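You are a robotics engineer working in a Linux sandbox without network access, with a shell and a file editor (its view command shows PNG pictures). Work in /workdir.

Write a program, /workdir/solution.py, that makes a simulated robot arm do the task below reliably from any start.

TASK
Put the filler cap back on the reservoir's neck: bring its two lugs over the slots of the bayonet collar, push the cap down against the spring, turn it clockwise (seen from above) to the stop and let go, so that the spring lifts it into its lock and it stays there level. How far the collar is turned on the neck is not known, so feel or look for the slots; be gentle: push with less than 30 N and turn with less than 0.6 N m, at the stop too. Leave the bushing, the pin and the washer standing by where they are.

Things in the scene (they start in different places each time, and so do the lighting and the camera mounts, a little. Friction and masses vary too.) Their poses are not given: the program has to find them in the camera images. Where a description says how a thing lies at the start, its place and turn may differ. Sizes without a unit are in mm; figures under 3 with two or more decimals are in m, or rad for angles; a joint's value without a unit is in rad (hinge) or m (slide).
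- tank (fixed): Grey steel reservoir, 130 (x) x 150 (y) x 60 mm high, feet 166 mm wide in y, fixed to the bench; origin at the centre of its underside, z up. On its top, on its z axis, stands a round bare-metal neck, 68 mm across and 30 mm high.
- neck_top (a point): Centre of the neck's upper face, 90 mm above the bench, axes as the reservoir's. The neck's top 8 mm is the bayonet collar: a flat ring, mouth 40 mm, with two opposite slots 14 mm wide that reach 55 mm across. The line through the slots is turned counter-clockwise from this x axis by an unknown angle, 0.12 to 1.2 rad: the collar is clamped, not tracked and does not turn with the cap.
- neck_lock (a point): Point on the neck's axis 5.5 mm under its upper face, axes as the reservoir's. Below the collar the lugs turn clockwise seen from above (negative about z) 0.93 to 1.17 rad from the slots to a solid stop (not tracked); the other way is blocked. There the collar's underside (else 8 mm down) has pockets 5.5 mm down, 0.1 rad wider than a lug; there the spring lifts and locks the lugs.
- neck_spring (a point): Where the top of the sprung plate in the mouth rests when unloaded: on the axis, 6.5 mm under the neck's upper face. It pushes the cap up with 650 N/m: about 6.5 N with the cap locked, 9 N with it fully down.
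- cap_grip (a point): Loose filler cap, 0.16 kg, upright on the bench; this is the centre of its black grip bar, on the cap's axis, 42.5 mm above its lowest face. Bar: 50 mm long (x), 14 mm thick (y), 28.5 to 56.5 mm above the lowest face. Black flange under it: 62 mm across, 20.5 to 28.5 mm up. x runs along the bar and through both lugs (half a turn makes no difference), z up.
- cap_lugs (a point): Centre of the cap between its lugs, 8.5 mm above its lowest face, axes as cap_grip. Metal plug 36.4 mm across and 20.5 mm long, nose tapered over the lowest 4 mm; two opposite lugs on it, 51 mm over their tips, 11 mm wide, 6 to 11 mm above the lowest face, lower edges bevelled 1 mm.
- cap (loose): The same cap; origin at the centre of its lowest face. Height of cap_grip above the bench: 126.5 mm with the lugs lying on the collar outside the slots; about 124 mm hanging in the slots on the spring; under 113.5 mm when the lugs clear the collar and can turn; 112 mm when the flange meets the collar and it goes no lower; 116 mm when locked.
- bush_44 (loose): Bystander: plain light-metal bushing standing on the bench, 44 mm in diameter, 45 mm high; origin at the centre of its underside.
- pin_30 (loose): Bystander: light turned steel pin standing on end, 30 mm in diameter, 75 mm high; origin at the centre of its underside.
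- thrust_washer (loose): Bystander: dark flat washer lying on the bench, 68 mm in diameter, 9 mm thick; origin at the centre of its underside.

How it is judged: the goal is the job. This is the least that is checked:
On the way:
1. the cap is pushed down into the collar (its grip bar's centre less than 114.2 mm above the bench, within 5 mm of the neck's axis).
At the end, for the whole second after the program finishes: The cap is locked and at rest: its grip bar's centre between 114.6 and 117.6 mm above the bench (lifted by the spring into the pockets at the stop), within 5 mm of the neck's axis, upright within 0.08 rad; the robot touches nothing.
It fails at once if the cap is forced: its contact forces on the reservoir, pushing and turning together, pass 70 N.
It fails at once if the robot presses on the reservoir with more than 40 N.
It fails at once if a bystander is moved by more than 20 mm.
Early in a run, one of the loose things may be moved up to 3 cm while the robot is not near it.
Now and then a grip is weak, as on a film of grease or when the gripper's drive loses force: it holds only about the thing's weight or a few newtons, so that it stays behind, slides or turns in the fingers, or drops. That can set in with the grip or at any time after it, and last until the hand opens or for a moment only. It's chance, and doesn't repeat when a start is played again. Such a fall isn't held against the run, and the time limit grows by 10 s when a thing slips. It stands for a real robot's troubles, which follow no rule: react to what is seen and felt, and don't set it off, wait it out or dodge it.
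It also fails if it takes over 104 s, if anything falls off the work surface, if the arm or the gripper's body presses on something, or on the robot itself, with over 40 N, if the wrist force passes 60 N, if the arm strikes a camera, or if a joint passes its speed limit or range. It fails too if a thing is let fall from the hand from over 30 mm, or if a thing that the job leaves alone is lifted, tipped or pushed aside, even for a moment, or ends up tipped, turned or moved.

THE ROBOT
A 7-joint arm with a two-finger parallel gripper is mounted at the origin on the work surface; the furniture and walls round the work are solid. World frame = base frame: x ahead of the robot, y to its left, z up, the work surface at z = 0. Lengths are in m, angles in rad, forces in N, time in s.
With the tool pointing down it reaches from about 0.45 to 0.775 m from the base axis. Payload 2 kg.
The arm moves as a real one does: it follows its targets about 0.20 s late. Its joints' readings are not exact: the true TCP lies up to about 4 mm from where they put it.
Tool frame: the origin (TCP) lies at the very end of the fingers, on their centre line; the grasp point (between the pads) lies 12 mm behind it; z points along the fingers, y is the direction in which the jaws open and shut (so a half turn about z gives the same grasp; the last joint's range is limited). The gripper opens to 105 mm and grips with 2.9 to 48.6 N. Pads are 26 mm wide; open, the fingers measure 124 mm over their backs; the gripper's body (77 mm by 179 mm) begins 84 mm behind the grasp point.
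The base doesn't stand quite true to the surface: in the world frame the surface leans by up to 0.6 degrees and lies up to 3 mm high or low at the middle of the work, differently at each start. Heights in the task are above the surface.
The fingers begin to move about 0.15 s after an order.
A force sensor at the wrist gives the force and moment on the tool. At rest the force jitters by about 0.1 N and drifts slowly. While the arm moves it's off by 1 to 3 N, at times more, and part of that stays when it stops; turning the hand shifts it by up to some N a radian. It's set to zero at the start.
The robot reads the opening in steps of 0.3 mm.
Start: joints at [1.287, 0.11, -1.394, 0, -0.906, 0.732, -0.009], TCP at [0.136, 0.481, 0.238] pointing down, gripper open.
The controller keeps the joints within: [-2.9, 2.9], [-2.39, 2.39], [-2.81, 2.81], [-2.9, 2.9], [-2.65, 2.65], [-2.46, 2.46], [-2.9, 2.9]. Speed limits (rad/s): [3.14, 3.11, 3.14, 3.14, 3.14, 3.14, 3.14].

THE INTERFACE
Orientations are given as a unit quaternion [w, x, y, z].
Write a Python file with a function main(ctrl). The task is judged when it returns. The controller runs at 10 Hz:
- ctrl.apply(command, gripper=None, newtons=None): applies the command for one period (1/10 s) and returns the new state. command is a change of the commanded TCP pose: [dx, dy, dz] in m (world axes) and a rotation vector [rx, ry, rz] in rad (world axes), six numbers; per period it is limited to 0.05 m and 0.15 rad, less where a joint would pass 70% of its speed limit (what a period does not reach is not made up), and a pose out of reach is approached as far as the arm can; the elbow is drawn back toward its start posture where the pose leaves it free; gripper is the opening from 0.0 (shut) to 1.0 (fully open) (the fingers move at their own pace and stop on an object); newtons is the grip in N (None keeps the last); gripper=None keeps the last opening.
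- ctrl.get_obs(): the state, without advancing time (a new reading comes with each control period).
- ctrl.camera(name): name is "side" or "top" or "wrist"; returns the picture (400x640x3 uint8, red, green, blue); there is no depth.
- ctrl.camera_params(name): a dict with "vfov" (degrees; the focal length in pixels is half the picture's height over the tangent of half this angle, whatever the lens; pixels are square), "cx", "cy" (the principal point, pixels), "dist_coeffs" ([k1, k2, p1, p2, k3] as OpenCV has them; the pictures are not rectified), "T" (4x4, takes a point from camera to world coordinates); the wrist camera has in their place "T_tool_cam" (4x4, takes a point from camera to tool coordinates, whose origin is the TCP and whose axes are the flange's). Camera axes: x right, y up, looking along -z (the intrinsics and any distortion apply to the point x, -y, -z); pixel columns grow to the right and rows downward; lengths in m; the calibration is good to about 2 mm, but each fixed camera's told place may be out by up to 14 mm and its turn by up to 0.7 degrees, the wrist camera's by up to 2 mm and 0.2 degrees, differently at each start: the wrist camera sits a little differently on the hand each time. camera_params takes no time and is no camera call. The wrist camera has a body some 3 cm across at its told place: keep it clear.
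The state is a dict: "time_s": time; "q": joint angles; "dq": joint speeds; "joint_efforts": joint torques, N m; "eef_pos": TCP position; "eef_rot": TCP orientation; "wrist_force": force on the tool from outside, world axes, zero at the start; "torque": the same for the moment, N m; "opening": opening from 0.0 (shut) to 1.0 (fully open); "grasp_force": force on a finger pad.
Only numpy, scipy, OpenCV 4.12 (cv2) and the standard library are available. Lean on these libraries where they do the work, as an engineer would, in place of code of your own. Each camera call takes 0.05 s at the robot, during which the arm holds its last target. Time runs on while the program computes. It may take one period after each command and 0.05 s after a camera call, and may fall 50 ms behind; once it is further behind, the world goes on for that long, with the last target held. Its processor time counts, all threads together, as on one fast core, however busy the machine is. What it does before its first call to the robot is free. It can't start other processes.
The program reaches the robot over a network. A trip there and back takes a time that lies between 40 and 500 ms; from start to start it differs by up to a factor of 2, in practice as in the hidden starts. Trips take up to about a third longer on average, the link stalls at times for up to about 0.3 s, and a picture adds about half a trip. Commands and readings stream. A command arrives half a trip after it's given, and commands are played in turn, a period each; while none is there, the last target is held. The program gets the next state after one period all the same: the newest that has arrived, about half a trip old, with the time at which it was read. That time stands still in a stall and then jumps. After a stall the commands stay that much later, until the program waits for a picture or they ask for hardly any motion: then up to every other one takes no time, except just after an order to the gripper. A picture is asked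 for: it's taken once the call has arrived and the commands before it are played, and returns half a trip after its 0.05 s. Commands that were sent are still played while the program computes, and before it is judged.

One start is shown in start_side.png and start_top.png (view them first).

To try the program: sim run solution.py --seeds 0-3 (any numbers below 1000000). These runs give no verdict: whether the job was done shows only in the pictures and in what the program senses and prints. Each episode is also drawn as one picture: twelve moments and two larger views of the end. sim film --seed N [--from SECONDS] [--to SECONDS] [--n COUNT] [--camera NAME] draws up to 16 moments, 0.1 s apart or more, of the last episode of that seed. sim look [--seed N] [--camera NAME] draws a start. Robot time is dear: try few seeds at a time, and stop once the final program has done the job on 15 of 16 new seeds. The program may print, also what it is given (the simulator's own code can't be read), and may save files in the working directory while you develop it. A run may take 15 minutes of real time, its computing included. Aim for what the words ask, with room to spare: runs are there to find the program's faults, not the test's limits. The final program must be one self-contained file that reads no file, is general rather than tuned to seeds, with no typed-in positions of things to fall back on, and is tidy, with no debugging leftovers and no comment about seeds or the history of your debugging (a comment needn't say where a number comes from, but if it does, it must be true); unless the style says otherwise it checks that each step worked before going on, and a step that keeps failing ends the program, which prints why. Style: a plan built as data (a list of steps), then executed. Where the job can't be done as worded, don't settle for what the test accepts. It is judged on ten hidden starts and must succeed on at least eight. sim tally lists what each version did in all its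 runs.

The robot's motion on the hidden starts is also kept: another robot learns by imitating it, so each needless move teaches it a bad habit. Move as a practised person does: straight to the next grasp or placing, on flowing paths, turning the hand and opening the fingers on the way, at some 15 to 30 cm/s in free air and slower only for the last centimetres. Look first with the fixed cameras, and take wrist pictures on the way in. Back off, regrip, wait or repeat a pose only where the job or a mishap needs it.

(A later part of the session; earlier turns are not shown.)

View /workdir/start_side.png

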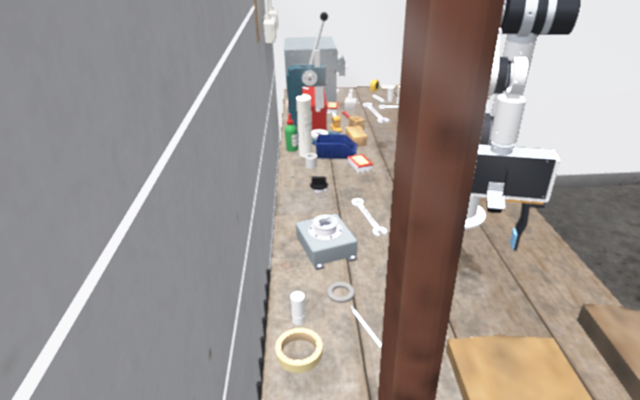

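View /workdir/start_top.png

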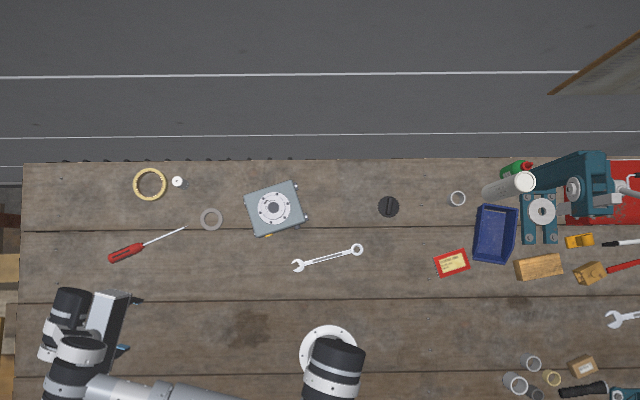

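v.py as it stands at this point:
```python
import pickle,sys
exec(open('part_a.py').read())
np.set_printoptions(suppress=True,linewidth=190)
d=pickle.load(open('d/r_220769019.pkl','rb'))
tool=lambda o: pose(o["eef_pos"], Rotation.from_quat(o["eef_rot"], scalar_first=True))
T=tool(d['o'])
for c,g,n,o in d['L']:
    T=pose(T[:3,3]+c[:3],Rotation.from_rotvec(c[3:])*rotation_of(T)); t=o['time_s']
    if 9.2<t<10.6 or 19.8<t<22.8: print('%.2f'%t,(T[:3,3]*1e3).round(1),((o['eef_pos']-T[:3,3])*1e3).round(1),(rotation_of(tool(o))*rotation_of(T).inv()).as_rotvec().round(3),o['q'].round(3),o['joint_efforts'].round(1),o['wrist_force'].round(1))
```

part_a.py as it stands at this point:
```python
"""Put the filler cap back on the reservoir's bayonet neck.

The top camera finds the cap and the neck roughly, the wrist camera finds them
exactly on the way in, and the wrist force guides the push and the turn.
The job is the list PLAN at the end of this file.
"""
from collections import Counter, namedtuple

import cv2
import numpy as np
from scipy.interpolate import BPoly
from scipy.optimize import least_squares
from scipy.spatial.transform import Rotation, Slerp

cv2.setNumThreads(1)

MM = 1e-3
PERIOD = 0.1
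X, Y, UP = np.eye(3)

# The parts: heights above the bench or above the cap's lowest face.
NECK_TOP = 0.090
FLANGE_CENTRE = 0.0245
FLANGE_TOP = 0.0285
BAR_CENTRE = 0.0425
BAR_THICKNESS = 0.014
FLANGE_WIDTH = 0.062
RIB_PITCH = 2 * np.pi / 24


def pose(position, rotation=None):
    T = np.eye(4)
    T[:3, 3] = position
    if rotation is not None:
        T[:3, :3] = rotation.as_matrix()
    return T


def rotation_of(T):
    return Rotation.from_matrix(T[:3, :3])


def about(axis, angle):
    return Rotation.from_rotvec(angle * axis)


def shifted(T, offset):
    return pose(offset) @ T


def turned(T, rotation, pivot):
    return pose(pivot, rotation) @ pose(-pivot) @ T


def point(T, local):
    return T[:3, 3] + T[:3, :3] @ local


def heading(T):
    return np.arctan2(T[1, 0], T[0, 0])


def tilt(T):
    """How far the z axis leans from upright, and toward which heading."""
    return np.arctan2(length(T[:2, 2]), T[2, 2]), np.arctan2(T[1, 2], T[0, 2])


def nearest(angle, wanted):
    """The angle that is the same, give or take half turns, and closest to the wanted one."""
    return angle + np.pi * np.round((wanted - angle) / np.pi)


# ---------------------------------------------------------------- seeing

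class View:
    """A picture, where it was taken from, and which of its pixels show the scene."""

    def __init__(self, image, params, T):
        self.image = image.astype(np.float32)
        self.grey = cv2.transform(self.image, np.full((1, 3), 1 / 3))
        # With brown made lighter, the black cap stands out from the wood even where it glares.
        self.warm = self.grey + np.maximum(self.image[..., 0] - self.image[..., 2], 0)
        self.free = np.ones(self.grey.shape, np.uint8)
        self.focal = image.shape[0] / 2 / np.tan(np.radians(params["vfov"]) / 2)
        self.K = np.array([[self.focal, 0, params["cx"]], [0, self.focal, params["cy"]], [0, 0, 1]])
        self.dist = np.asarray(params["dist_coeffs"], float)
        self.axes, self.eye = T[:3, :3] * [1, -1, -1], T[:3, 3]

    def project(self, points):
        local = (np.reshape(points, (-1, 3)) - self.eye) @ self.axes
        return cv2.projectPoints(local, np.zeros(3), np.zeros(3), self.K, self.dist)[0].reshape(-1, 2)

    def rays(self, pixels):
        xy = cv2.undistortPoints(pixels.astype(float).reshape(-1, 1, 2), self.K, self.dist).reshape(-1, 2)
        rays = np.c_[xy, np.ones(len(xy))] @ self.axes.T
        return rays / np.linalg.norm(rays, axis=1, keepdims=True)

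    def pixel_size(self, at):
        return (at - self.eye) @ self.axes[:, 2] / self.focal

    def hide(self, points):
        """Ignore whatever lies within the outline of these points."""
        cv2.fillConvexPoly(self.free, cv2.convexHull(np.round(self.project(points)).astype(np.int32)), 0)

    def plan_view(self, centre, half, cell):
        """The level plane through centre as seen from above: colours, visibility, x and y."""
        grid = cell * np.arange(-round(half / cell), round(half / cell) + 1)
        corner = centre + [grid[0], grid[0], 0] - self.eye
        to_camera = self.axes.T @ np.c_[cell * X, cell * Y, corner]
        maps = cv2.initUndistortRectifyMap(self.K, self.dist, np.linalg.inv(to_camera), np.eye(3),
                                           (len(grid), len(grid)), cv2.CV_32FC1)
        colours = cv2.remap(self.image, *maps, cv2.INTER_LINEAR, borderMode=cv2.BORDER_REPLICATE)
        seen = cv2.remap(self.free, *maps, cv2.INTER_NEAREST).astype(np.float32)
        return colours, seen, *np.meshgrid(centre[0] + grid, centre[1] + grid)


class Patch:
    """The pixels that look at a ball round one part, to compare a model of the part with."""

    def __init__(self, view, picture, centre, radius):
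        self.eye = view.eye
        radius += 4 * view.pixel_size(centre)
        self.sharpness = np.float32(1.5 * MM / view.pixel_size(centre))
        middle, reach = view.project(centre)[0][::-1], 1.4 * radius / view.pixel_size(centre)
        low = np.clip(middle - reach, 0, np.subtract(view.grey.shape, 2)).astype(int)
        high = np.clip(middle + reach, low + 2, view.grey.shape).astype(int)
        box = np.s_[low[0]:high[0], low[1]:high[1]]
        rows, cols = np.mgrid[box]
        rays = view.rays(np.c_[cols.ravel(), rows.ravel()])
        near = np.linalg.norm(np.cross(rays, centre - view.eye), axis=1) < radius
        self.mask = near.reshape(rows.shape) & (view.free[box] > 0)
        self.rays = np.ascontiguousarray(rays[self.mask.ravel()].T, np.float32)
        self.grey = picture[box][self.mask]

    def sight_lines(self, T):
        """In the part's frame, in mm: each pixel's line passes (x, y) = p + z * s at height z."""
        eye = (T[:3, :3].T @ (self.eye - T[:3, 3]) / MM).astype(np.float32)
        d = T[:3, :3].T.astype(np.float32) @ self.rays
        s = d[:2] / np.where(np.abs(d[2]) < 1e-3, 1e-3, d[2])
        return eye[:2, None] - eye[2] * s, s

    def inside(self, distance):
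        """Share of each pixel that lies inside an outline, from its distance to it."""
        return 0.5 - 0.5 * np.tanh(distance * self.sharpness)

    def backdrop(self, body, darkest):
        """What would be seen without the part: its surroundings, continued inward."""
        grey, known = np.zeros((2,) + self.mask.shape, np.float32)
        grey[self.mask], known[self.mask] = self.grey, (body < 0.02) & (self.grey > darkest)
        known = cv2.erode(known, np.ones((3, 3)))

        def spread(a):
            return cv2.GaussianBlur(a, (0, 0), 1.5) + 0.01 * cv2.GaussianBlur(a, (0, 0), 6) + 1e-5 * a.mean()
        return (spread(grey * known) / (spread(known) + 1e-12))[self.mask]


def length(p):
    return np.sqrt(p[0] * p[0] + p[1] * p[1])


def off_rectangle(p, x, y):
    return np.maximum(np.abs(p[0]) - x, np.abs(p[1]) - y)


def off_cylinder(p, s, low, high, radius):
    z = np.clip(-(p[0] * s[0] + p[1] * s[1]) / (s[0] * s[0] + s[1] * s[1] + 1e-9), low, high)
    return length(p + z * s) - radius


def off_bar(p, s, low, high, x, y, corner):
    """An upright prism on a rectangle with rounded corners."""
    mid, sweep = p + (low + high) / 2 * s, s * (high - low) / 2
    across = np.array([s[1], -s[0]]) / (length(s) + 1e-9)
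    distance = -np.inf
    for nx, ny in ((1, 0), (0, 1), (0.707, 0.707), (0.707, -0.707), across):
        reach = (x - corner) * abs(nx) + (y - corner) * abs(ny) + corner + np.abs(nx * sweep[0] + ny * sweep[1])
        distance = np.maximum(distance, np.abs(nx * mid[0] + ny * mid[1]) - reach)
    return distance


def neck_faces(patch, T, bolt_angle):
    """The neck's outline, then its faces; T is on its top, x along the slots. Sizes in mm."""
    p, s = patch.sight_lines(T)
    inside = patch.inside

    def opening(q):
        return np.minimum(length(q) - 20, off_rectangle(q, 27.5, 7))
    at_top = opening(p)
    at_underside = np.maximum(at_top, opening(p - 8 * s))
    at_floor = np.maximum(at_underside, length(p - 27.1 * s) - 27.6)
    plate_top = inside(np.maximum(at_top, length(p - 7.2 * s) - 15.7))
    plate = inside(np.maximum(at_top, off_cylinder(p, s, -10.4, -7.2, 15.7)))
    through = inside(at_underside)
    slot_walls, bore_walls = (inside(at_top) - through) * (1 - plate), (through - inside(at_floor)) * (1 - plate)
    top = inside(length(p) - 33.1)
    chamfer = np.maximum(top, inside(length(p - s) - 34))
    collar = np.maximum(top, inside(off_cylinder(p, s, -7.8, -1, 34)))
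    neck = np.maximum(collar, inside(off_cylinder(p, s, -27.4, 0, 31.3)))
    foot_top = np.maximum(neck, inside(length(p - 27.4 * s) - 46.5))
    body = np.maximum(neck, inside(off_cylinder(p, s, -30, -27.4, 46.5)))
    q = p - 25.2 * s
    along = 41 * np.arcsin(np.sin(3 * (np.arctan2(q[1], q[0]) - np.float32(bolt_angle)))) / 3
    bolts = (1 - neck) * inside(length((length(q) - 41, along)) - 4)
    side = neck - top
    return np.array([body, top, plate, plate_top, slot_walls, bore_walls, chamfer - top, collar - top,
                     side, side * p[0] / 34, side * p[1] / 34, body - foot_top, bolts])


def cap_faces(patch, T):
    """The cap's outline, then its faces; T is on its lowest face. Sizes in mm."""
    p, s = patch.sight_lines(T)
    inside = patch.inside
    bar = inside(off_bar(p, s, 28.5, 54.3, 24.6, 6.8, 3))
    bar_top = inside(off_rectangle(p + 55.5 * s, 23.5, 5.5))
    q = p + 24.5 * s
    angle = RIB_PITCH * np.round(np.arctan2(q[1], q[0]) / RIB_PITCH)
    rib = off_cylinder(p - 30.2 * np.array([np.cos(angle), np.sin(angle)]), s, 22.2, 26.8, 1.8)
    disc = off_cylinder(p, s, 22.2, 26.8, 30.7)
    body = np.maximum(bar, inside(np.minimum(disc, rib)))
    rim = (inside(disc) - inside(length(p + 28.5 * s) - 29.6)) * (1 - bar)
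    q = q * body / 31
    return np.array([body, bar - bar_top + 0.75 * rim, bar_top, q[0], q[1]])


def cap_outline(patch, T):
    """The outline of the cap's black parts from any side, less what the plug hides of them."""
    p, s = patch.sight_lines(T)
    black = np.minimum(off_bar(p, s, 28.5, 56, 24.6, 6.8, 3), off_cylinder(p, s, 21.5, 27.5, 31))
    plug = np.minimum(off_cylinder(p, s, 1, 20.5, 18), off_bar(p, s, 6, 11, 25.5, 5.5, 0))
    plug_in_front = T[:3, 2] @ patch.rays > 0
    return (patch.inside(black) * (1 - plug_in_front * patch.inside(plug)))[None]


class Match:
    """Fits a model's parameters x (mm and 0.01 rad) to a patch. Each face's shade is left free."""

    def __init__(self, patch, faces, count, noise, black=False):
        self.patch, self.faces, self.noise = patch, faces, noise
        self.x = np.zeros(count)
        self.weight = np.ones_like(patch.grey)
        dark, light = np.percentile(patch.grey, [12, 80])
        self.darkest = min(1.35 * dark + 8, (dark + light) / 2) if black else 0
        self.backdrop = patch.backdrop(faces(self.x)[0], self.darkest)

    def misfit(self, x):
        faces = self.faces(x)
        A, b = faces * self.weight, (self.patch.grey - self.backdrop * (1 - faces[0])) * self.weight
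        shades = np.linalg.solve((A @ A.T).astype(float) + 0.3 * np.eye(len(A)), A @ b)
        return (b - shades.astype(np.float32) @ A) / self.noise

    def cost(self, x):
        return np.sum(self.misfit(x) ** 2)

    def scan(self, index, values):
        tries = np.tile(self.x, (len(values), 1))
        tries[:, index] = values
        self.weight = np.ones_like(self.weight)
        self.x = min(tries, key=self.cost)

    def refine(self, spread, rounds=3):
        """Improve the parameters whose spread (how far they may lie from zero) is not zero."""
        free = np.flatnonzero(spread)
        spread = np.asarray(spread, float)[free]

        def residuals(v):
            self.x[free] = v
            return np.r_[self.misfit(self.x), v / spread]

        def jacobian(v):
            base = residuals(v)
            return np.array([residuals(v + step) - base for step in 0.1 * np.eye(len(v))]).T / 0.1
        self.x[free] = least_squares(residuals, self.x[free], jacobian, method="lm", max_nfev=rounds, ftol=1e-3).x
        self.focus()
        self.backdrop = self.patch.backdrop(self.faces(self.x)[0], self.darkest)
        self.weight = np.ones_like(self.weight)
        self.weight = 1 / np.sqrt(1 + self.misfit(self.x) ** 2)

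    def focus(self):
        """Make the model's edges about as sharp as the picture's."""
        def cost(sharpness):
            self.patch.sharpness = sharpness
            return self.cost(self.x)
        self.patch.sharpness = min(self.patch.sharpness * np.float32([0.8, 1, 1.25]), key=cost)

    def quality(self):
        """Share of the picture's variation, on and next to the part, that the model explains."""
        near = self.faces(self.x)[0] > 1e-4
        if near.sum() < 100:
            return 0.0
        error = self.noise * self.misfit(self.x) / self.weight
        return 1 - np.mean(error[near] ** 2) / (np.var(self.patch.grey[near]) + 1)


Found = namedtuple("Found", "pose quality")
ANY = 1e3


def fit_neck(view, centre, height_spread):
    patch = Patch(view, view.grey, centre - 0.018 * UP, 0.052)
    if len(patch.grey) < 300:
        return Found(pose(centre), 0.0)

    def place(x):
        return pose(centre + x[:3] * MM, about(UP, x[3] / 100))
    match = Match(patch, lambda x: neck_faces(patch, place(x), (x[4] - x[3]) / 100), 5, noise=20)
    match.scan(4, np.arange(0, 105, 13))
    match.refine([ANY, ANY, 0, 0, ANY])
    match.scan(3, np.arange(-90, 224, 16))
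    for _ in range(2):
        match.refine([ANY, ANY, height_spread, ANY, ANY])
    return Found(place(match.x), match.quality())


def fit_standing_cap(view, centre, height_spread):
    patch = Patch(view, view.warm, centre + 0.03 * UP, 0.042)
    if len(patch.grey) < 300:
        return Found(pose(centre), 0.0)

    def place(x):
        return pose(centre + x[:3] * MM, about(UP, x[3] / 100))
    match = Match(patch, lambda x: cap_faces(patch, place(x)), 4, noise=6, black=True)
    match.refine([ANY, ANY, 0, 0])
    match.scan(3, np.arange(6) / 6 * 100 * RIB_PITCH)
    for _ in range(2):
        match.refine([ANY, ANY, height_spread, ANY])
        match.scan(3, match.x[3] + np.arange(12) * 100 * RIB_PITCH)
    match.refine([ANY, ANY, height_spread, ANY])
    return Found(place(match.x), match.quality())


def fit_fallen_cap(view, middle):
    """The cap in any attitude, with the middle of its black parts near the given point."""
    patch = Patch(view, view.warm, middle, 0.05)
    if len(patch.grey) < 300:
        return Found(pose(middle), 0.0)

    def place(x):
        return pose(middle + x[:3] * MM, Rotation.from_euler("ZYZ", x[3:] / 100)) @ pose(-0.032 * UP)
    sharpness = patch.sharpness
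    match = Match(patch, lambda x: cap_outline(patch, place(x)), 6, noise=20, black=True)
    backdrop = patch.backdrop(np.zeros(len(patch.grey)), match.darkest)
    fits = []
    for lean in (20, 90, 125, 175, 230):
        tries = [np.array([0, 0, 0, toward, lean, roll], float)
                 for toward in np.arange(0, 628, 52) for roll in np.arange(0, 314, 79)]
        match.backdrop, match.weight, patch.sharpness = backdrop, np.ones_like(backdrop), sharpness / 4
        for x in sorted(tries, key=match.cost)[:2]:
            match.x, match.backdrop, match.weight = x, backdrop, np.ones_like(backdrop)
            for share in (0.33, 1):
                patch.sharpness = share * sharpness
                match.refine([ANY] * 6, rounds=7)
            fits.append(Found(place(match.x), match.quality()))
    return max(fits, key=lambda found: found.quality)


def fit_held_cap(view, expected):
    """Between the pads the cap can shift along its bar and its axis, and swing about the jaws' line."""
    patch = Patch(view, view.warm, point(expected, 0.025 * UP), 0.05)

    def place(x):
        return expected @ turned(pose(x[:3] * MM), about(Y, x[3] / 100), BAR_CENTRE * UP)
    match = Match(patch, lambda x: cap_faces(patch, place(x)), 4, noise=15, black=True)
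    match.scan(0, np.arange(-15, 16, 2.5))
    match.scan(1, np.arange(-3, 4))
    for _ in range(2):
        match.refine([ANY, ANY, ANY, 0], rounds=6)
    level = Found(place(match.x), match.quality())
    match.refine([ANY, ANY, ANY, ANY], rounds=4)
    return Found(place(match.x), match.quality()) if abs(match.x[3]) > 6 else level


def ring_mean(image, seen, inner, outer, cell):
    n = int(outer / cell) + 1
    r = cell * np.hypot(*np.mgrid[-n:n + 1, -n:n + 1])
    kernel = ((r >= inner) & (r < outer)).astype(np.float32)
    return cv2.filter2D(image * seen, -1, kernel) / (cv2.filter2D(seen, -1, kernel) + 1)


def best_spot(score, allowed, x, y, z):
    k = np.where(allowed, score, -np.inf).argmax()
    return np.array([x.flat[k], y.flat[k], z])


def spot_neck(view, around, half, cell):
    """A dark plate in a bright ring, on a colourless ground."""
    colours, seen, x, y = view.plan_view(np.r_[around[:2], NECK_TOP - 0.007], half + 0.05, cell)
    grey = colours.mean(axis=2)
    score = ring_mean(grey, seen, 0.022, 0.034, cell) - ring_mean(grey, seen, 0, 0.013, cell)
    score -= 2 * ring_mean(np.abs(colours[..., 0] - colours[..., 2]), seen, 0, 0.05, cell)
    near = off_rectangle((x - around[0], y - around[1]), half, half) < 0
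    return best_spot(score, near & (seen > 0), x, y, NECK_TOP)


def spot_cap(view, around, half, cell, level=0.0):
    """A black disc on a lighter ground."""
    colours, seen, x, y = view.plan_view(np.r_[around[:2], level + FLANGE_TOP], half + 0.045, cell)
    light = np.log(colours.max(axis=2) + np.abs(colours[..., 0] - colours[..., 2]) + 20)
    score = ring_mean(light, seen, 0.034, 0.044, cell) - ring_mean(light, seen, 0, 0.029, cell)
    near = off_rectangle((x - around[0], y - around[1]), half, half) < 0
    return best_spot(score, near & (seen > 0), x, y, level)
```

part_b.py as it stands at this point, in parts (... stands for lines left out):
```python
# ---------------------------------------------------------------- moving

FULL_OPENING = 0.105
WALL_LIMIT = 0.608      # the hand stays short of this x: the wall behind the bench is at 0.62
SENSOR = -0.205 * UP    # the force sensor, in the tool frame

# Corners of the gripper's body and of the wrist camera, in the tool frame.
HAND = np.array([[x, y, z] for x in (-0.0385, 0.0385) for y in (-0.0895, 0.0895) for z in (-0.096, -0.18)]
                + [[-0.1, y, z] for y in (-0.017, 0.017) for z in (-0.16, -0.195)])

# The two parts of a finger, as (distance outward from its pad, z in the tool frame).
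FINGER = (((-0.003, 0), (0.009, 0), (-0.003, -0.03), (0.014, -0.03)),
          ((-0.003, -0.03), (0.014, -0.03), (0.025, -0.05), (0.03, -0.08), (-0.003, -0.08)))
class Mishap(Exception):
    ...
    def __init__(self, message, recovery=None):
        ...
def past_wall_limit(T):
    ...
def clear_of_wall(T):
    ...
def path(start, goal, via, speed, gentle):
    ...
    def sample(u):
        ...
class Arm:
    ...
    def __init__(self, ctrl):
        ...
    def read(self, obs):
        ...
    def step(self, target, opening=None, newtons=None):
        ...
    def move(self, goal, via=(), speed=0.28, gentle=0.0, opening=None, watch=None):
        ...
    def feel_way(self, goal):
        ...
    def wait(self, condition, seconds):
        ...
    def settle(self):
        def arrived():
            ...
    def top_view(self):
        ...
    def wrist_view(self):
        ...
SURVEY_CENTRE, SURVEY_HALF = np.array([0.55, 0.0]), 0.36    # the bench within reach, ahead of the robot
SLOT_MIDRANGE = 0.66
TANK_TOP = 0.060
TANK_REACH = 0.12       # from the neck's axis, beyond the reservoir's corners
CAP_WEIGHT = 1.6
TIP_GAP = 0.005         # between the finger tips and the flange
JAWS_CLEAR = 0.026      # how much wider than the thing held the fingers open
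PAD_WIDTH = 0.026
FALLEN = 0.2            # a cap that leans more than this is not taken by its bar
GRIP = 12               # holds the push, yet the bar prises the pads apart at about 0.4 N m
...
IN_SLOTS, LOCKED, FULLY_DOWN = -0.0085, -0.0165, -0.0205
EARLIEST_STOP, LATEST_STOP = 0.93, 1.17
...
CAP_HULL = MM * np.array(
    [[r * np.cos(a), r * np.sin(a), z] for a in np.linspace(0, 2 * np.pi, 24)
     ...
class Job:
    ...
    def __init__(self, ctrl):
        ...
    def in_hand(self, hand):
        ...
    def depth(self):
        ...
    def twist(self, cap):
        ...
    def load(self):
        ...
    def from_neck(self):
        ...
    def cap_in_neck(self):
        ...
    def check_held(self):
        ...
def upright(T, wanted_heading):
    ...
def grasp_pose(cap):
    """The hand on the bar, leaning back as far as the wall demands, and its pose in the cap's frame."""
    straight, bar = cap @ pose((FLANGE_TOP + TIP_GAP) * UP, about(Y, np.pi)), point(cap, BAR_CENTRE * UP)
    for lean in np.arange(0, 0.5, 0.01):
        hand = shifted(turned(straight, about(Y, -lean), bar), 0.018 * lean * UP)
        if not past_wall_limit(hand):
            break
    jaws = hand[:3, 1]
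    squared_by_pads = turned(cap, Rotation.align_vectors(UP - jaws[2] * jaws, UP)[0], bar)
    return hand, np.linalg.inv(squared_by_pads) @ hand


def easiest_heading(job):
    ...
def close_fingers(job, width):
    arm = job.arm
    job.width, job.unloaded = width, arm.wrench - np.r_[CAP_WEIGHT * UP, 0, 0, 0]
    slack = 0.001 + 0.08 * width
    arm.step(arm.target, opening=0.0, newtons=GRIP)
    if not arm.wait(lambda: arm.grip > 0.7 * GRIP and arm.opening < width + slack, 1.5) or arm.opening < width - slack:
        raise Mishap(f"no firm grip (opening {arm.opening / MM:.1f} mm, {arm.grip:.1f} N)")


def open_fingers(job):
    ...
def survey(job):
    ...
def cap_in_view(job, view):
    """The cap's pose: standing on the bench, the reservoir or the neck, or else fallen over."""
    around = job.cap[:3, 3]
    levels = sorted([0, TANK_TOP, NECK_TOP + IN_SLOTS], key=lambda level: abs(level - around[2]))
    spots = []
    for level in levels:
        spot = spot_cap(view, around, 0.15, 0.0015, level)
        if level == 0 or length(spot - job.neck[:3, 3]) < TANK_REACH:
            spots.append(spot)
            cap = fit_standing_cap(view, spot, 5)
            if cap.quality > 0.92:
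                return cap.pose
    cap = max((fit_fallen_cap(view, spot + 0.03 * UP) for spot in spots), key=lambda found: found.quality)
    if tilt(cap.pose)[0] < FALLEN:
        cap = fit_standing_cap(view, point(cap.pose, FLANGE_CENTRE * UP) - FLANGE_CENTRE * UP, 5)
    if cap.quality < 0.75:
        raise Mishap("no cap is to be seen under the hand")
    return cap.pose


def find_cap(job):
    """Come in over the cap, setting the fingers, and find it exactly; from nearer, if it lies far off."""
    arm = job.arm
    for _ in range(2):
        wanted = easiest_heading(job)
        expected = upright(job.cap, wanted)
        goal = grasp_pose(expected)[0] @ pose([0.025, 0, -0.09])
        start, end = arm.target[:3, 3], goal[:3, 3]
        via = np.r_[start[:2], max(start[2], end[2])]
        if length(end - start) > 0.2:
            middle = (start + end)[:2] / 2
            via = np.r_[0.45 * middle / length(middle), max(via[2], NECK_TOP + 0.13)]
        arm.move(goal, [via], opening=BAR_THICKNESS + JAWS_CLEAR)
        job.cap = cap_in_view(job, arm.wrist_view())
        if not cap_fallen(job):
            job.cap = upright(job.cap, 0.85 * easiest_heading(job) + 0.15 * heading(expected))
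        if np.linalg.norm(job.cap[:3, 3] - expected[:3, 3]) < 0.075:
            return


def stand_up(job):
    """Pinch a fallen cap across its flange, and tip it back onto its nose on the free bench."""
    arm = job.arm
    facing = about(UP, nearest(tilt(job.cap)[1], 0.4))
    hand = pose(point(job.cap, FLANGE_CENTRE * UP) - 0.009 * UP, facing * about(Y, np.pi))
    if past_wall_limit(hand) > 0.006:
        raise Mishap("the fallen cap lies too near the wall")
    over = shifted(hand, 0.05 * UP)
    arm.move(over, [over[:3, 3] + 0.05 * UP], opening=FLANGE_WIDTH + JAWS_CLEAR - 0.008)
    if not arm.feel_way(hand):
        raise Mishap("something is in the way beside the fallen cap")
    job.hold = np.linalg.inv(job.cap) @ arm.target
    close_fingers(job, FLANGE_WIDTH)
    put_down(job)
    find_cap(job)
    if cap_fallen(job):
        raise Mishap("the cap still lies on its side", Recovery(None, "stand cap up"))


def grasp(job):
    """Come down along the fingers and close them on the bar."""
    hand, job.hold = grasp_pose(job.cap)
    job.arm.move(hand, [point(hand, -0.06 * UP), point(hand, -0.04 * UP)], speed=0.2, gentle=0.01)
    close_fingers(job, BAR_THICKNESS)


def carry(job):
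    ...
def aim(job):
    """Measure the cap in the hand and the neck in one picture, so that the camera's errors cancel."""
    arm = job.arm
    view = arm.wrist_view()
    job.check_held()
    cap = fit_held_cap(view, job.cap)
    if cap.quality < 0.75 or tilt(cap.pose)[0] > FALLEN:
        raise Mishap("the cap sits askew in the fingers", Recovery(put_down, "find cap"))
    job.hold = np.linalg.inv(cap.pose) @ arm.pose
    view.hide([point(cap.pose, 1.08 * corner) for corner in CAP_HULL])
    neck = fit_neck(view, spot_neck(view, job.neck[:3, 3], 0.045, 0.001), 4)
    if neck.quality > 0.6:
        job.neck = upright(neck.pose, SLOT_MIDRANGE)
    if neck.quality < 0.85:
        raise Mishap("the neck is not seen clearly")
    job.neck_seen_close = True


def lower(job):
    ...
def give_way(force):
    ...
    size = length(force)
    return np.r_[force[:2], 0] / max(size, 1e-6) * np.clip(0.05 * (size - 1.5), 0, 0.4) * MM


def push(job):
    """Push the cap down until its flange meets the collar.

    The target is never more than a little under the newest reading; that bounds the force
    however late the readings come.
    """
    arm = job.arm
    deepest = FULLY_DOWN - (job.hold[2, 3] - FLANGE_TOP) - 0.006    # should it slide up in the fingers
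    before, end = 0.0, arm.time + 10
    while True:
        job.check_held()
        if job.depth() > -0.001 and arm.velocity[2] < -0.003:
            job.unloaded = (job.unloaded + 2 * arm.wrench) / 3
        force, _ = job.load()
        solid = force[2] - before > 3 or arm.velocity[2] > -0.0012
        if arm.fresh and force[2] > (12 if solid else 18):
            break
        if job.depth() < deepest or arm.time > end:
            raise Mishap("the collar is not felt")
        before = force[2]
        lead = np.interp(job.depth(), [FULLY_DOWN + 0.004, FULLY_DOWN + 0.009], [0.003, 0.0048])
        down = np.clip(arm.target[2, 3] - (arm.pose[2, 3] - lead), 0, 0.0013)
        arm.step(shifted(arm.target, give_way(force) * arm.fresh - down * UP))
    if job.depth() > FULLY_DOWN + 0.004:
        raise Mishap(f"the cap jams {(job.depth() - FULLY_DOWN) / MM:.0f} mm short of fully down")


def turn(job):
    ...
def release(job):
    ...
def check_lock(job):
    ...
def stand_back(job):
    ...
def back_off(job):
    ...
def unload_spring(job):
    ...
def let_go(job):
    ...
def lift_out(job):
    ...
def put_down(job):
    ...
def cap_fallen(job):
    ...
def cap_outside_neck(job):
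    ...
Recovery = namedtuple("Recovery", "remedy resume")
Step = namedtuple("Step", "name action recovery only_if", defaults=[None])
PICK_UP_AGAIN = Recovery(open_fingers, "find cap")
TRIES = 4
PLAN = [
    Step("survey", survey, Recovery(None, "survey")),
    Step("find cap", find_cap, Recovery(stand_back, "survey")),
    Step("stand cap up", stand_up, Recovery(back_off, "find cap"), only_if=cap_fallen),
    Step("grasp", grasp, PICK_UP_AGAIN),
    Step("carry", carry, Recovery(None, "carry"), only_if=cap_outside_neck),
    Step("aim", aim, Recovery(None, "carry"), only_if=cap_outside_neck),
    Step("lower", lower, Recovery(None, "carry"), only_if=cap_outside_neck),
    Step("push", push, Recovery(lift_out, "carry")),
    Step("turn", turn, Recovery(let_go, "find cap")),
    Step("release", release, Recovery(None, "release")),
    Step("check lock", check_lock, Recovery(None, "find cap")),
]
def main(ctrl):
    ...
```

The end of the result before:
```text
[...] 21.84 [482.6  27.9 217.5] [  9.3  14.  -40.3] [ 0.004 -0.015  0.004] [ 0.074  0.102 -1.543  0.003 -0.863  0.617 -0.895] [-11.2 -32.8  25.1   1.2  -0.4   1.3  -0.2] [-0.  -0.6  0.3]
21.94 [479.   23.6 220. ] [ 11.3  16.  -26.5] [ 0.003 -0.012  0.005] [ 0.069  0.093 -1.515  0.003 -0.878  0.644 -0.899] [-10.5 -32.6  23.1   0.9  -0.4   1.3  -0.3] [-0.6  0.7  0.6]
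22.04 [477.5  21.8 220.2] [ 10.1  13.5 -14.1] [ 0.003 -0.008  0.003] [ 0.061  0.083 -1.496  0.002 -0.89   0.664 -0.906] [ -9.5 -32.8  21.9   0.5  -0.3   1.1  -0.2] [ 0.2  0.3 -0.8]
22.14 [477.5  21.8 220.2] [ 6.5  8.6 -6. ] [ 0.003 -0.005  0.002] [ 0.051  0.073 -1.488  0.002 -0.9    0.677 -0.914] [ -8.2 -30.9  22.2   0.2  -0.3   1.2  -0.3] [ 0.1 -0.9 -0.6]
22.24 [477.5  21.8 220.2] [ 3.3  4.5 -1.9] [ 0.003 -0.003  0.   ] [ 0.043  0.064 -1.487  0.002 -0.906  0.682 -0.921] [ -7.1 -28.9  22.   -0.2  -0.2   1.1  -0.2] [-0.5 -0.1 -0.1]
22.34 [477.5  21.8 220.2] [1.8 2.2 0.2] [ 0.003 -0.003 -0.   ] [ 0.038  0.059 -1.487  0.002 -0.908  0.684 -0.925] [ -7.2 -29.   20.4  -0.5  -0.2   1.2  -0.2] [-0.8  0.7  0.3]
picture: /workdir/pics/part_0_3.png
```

```bash
cd /workdir; cat > v.py <<'E'
exec(open('off.py').read())
K=[]
for r,ks in (('r_220161520',(2,4)),('r_220798163',(2,4,1)),('r_220173193',(2,))):
    P=pickle.load(open('d/%s.pkl'%r,'rb'))['P']
    for k in ks:
      v=wv(*P[k][1:4])
      for lv in (0,):
        s=spot_cap(v,P[k][3]['eef_pos'],.15,.0015,lv); t0=time.process_time(); SH.clear()
        f=fit_fallen_cap(v,s+.03*UP); a=f.pose[:3,2]
        print(r,k,s*1e3,point(f.pose,.0245*UP)*1e3,'tilt %.2f az %.2f q %.3f'%(np.arccos(a[2]),np.arctan2(a[1],a[0]),f.quality),round(time.process_time()-t0,2))
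        pa=Patch(v,v.warm,s+.03*UP,.05); m=Match(pa,lambda x:cap_outline(pa,f.pose),1,20,True); m.quality(); K.append(SH[-1])
SH[:]=K; save()
E
OMP_NUM_THREADS=1 python v.py
```

View /workdir/d/o.png

```text
r_220161520 2 [480.35 -86.24   0.  ] [483.33 -90.55  22.57] tilt 0.98 az 2.15 q 0.944 1.25
r_220161520 4 [480.89 -82.5    0.  ] [484.85 -88.82  25.41] tilt 0.96 az 2.16 q 0.938 1.83
r_220798163 2 [532.87  23.93   0.  ] [531.26  11.27  16.71] tilt 2.03 az 1.43 q 0.394 2.52
r_220798163 4 [532.7   23.59   0.  ] [530.43   9.28  18.3 ] tilt 2.22 az 1.36 q 0.606 2.18
r_220798163 1 [ 552.47 -112.08    0.  ] [ 554.55 -111.22   33.34] tilt 0.14 az 2.85 q 0.580 1.9
r_220173193 2 [487.63 -69.96   0.  ] [488.62 -71.36  27.  ] tilt 0.00 az -1.34 q 0.552 1.33
```

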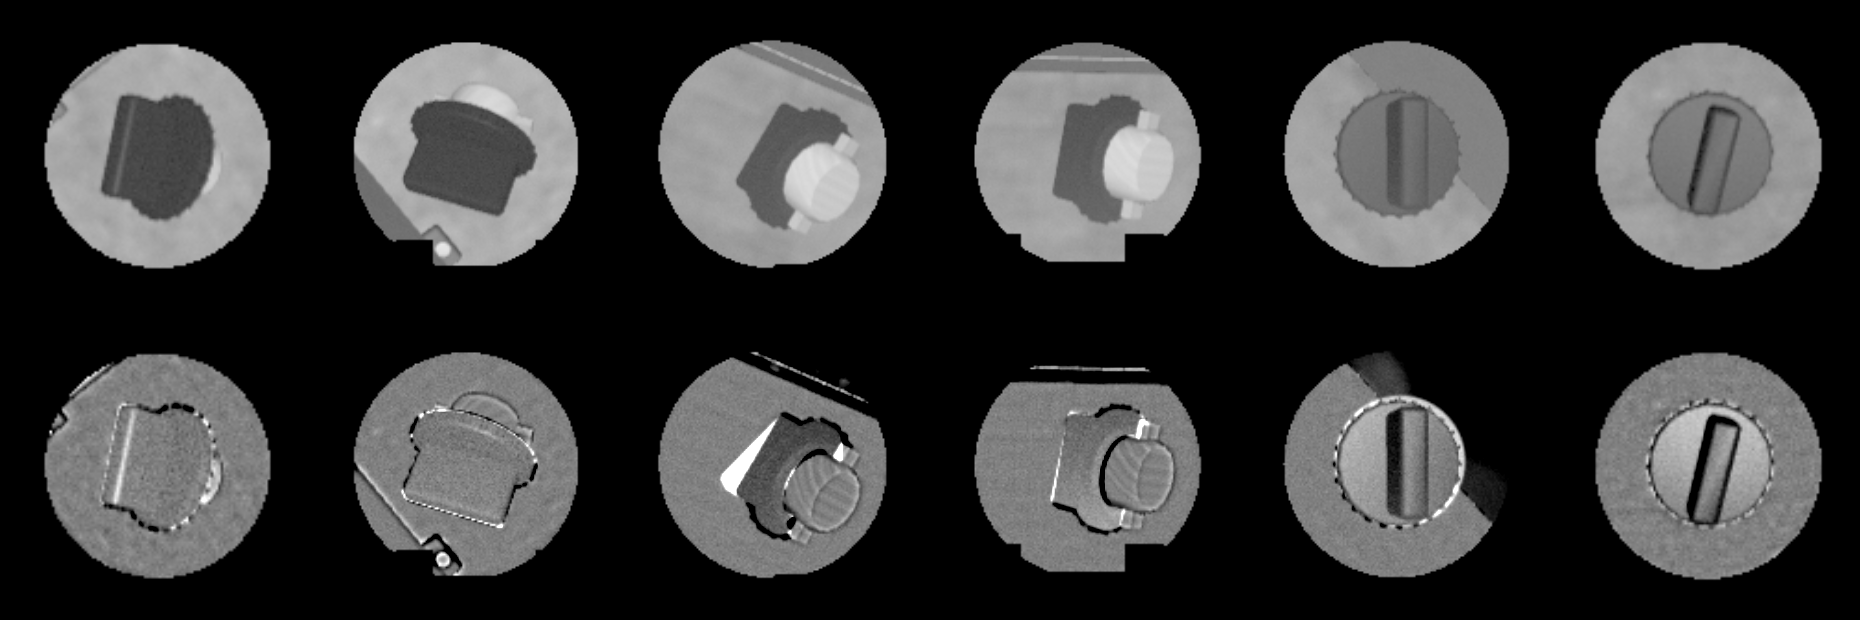

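```bash
cd /workdir; python - <<'E'
s=open('part_a.py').read()
s=s.replace("def __init__(self, view, picture, centre, radius):","def __init__(self, view, picture, centre, radius, stride=1):").replace("np.s_[low[0]:high[0], low[1]:high[1]]","np.s_[low[0]:high[0]:stride, low[1]:high[1]:stride]")
a=s.index("def cap_outline"); b=s.index("class Match")
s=s[:a]+'''def fallen_cap_faces(patch, T):
    """The cap's outline from any side, and what is seen of its bright plug. Sizes in mm."""
    p, s = patch.sight_lines(T)
    black = patch.inside(np.minimum(off_bar(p, s, 28.5, 56, 24.6, 6.8, 3), off_cylinder(p, s, 21.5, 27.5, 31)))
    plug = patch.inside(np.minimum(off_cylinder(p, s, 2, 18.5, 18), off_bar(p, s, 6, 11, 25.5, 5.5, 0)))
    plug_behind = T[:3, 2] @ patch.rays < 0
    return np.array([np.maximum(black, plug), plug * (1 - plug_behind * black)])


'''+s[b:]
a=s.index("def fit_fallen_cap"); b=s.index("def fit_held_cap")
s=s[:a]+'''def fit_fallen_cap(view, middle):
    """The cap in any attitude, near the given point; tried from each of the ways it can lie."""
    patch = Patch(view, view.warm, middle, 0.058, stride=2)
    if len(patch.grey) < 300:
        return Found(pose(middle), 0.0)

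    def place(x):
        return pose(middle + x[:3] * MM, Rotation.from_euler("ZYZ", x[3:] / 100)) @ pose(-0.032 * UP)

    def faces(x):
        return fallen_cap_faces(patch, place(x))
    fits, sharpness = [], patch.sharpness
    for lean in (20, 90, 125, 175, 230, 290):
        patch.sharpness = sharpness / 5
        match = Match(patch, faces, 6, noise=30, black=True)
        tries = [np.array([0, 0, 0, toward, lean, roll], float)
                 for toward in np.arange(0, 628, 52) for roll in np.arange(0, 314, 79)]
        match.x = min(tries, key=match.cost)
        for share, height_spread in ((0.25, 0), (0.5, 1), (1, ANY)):
            patch.sharpness = share * sharpness
            match.refine([ANY, ANY, height_spread, ANY, ANY, ANY], rounds=8)
            match.scan(5, match.x[5] + np.arange(0, 314, 26))
        fits.append(Found(place(match.x), match.quality()))
    return max(fits, key=lambda found: found.quality)


'''+s[b:]
s=s.replace('''        dark, light = np.percentile(patch.grey, [12, 80])
        self.darkest = min(1.35 * dark + 8, (dark + light) / 2) if black else 0
        self.backdrop = patch.backdrop(faces(self.x)[0], self.darkest)
''','''        # Until the model lies on a black part, nothing black counts as backdrop.
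        dark, light = np.percentile(patch.grey, [12, 80])
        self.darkest = min(1.35 * dark + 8, (dark + light) / 2) if black else 0
        self.backdrop = patch.backdrop(faces(self.x)[0], self.darkest)
''')
s=s.replace('''        self.backdrop = self.patch.backdrop(self.faces(self.x)[0], self.darkest)
''','''        self.backdrop = self.patch.backdrop(self.faces(self.x)[0], self.darkest)
        self.darkest = 0
''')
open('part_a.py','w').write(s)
E
sed -i 's/cap_outline/fallen_cap_faces/; s/for lv in (0,)/for lv in (0,.06)/; s/^        pa=Patch/        if lv==0: pr("    st",fit_standing_cap(v,s,5))\n        pa=Patch/' v.py; OMP_NUM_THREADS=1 python v.py
```

View /workdir/d/o.png

```text
r_220161520 2 [480.35 -86.24   0.  ] [483.43 -90.26  23.4 ] tilt 0.97 az 2.15 q 0.955 0.93
    st [478.14 -85.58  -7.65] 1.048 0.773
r_220161520 2 [484.85 -75.74  60.  ] [484.47 -68.77 127.44] tilt 2.26 az 2.94 q 0.771 1.33
r_220161520 4 [480.89 -82.5    0.  ] [484.65 -88.61  25.2 ] tilt 0.95 az 2.15 q 0.954 1.32
    st [476.21 -76.66 -22.75] 0.204 0.715
r_220161520 4 [491.39 -99.    60.  ] [485.94 -97.64  96.77] tilt 2.43 az -2.82 q 0.795 1.61
r_220798163 2 [532.87  23.93   0.  ] [531.05   9.43  21.3 ] tilt 2.26 az 1.40 q 0.943 1.47
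    st [532.15  23.86  -8.18] 3.109 0.567
r_220798163 2 [595.87  47.93  60.  ] [590.68  38.15 120.26] tilt 0.66 az 0.89 q 0.664 1.89
r_220798163 4 [532.7   23.59   0.  ] [530.49   9.54  20.74] tilt 2.26 az 1.39 q 0.945 1.34
    st [531.63  23.67  -4.52] 0.022 0.524
r_220798163 4 [486.2  157.09  60.  ] [484.73 156.58  85.63] tilt 2.63 az -1.54 q 0.439 1.55
r_220798163 1 [ 552.47 -112.08    0.  ] [ 554.34 -112.37   26.89] tilt 2.99 az 0.63 q 0.734 1.29
    st [ 554.78 -112.72   -0.54] 0.805 0.961
r_220798163 1 [ 549.47 -103.08   60.  ] [ 551.15 -103.04   82.35] tilt 2.79 az 0.25 q 0.608 1.49
r_220173193 2 [487.63 -69.96   0.  ] [488.69 -71.36  27.9 ] tilt 3.10 az -0.03 q 0.537 0.89
    st [487.91 -71.84  -2.77] 2.81 0.964
r_220173193 2 [495.13 -66.96  60.  ] [489.64 -70.31  41.37] tilt 0.29 az -2.78 q 0.527 1.14
```

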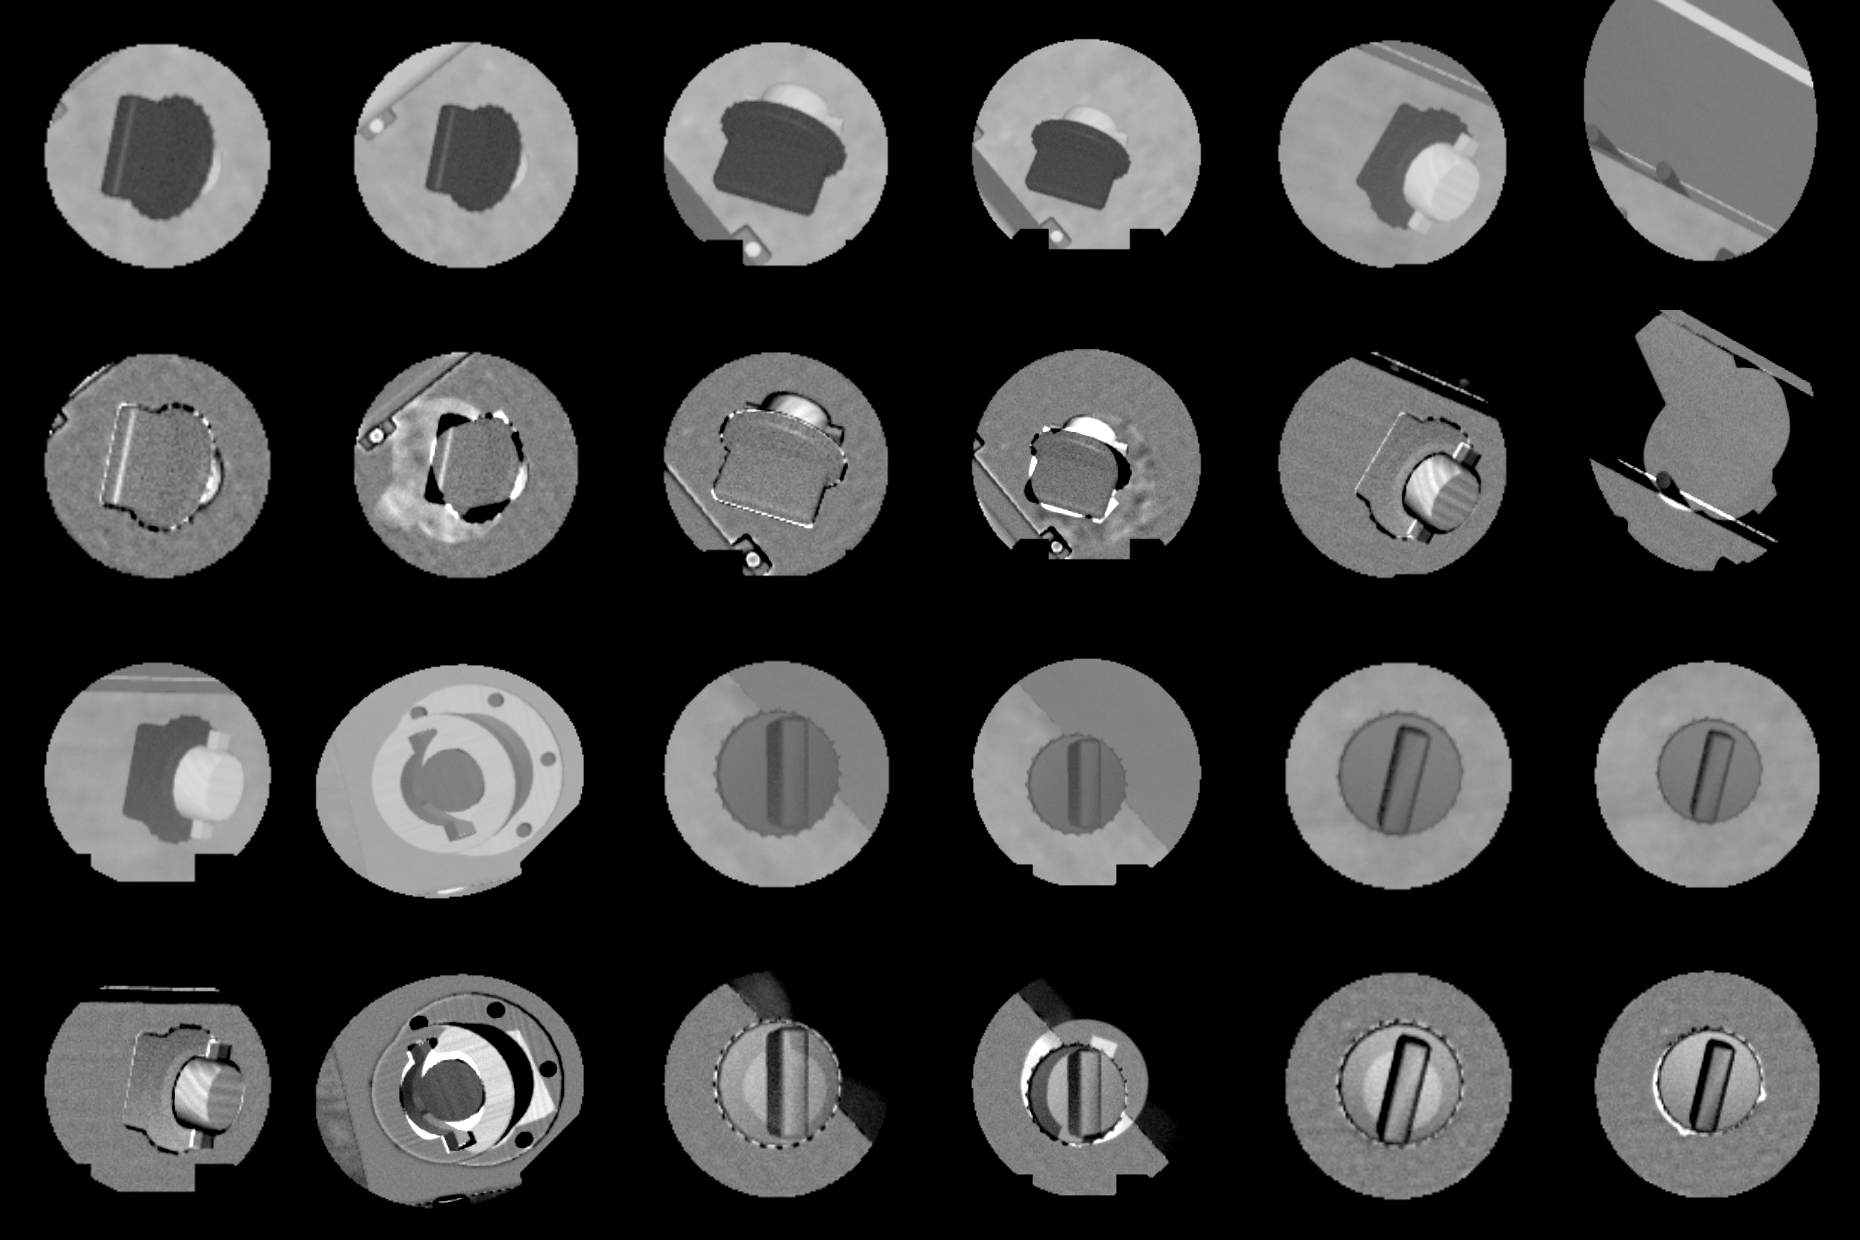

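```bash
cd /workdir; python - <<'E'
s=open('part_a.py').read()
s=s.replace('''RIB_PITCH = 2 * np.pi / 24
''','''RIB_PITCH = 2 * np.pi / 24

WALL_LIMIT = 0.608      # the hand stays short of this x: the wall behind the bench is at about 0.62
''')
s=s.replace("return best_spot(score, near & (seen > 0), x, y, level)","return best_spot(score, near & (seen > 0) & (x < WALL_LIMIT - 0.025), x, y, level)")
open('part_a.py','w').write(s)
s=open('part_b.py').read()
s=s.replace("WALL_LIMIT = 0.608      # the hand stays short of this x: the wall behind the bench is at 0.62\n","")
s=s.replace('''def path(''','''def leaned_from_wall(hand, pivot):
    """The hand, leaning back about the pivot as far as the wall demands."""
    for lean in np.arange(0, 0.5, 0.01):
        leaned = shifted(turned(hand, about(Y, -lean), pivot), 0.018 * lean * UP)
        if not past_wall_limit(leaned):
            break
    return leaned


def path(''')
a=s.index('    """The hand on the bar, leaning'); b=s.index("    jaws = hand")
s=s[:a]+'''    """The hand's pose for taking the bar, and its pose in the cap's frame once the bar is gripped."""
    bar = point(cap, BAR_CENTRE * UP)
    hand = leaned_from_wall(cap @ pose((FLANGE_TOP + TIP_GAP) * UP, about(Y, np.pi)), bar)
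'''+s[b:]
s=s.replace('''    slack = 0.001 + 0.08 * width
''','').replace('''    if not arm.wait(lambda: arm.grip > 0.7 * GRIP and arm.opening < width + slack, 1.5) or arm.opening < width - slack:''','''    if not arm.wait(lambda: arm.grip > 0.7 * GRIP and abs(arm.opening - width) < 0.004, 1.5):''')
a=s.index("    spots = []\n"); b=s.index("def find_cap")
s=s[:a]+'''    fits, spots = [], []
    for level in levels:
        spot = spot_cap(view, around, 0.15, 0.0015, level)
        if level == 0 or length(spot - job.neck[:3, 3]) < TANK_REACH:
            cap = fit_standing_cap(view, spot, 5)
            if abs(cap.pose[2, 3] - level) > 0.006:
                cap = fit_standing_cap(view, cap.pose[:3, 3], 5)
            if cap.quality > 0.9:
                return cap.pose
            fits.append(cap)
            spots.append(spot)
    for spot in sorted(spots, key=lambda spot: spot[2])[:2]:
        cap = fit_fallen_cap(view, spot + 0.03 * UP)
        if tilt(cap.pose)[0] > FALLEN:
            fits.append(cap)
            if cap.quality > 0.9:
                break
    cap = max(fits, key=lambda found: found.quality)
    if cap.quality < 0.8:
        raise Mishap("no cap is to be seen under the hand")
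    return cap.pose


'''+s[b:]
a=s.index("    facing = about"); b=s.index("    job.hold = np.linalg.inv(job.cap) @ arm.target")
s=s[:a]+'''    flange, facing = point(job.cap, FLANGE_CENTRE * UP), about(UP, nearest(tilt(job.cap)[1], 0.4))
    hand = leaned_from_wall(pose(flange - 0.009 * UP, facing * about(Y, np.pi)), flange)
    arm.move(hand @ pose(-0.05 * UP), [point(hand, -0.1 * UP)], opening=FLANGE_WIDTH + 0.018)
    if not arm.feel_way(hand) and arm.pose[2, 3] > hand[2, 3] + 0.008:
        raise Mishap("something is in the way beside the fallen cap")
'''+s[b:]
s=s.replace("    job.arm.move(hand, [point(hand, -0.06 * UP), point(hand, -0.04 * UP)], speed=0.2, gentle=0.01)","    if job.arm.opening < BAR_THICKNESS + JAWS_CLEAR / 2:\n        raise Mishap(\"the fingers are not open\")\n    job.arm.move(hand, [point(hand, -0.06 * UP), point(hand, -0.04 * UP)], speed=0.2, gentle=0.01)")
s=s.replace("    job.hold = np.linalg.inv(cap.pose) @ arm.pose\n","    job.hold, job.unloaded = np.linalg.inv(cap.pose) @ arm.pose, arm.wrench\n")
s=s.replace('''        if job.depth() > -0.001 and arm.velocity[2] < -0.003:
            job.unloaded = (job.unloaded + 2 * arm.wrench) / 3
        force, _ = job.load()
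''','''        force, _ = job.load()
        if job.depth() > -0.001 and arm.velocity[2] < -0.003 and np.linalg.norm(force) < 2.5:
            job.unloaded = (job.unloaded + arm.wrench) / 2      # the sensor's zero shifts as the arm moves
''')
s=s.replace("        down = np.clip(arm.target[2, 3] - (arm.pose[2, 3] - lead), 0, 0.0013)\n","        stuck = arm.fresh and arm.velocity[2] > -0.0012\n        down = np.clip(arm.target[2, 3] - (arm.pose[2, 3] - lead), 0.0002 * stuck, 0.0013)\n")
s=s.replace("        solid = force[2] - before > 3 or arm.velocity[2] > -0.0012\n        if arm.fresh and force[2] > (12 if solid else 18):","        stuck = arm.fresh and arm.velocity[2] > -0.0012\n        if force[2] > (12 if stuck or force[2] > before + 3 else 18):").replace("        stuck = arm.fresh and arm.velocity[2] > -0.0012\n        down","        down")
s=s.replace("The target is never more than a little under the newest reading; that bounds the force\n    however late the readings come.","The target keeps only a little under the newest reading; that bounds the force\n    however late the readings come.")
open('part_b.py','w').write(s)
E
sh mk
cat > v.py <<'E'
exec(open('off.py').read())
import glob
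R_=[]
def one(v):
    zs=np.arange(.04,.2,.0005); ys=v.eye[1]+np.arange(-.1,.1,.02)
    for y in ys:
        uv=v.project(np.c_[np.full_like(zs,.62),np.full_like(zs,y),zs]).astype('f4')
        if uv.min()<2 or uv[:,0].max()>638 or uv[:,1].max()>340: 
            ok=(uv.min(1)>2)&(uv[:,0]<638)&(uv[:,1]<340)
        else: ok=np.ones(len(zs),bool)
        if ok.sum()<100: continue
        g=cv2.remap(v.grey,uv[ok,0][None],uv[ok,1][None],cv2.INTER_LINEAR)[0]; z=zs[ok]; m=g>np.median(g)+35
        if 4<m.sum()<40 and np.ptp(z[m])<.02 and not m[0] and not m[-1]: yield (z[m].mean()-v.eye[2])/(.62-v.eye[0]),z[m].mean()
for f in sorted(glob.glob('d/r_*')+glob.glob('d/p1_*')):
    d=pickle.load(open(f,'rb')); pts=[]
    for p in d['P']:
        if 'wp' in d:
            if p[0][-1]=='m': continue
            v=wv(p[1],d['wp'],p[2])
        elif p[0]=='wrist': v=wv(*p[1:4])
        else: continue
        a=list(one(v))
        if len(a)>2: pts.append(np.median(a,0))
    pts=np.array(pts)
    if len(pts)>2 and np.ptp(pts[:,0])>.7:
        c=np.polyfit(pts[:,0],pts[:,1],1); print(f,len(pts),'x %.4f z %.4f'%(.62-c[0],c[1]),np.ptp(pts[:,0]).round(1))
E
python v.py
```

```text
d/p1_1799218275353.pkl 7 x 0.6196 z 0.1202 4.9
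d/p1_1799218278547.pkl 8 x 0.6187 z 0.1177 4.8
d/p1_1799218279176.pkl 6 x 0.6202 z 0.1145 4.8
d/r_219880972.pkl 4 x 0.6200 z 0.1108 1.0
d/r_220170608.pkl 4 x 0.6238 z 0.1122 2.0
d/r_220173193.pkl 3 x 0.6242 z 0.1091 1.5
d/r_220769019.pkl 5 x 0.6226 z 0.1078 1.5
d/r_220798163.pkl 5 x 0.6217 z 0.1149 0.9
```

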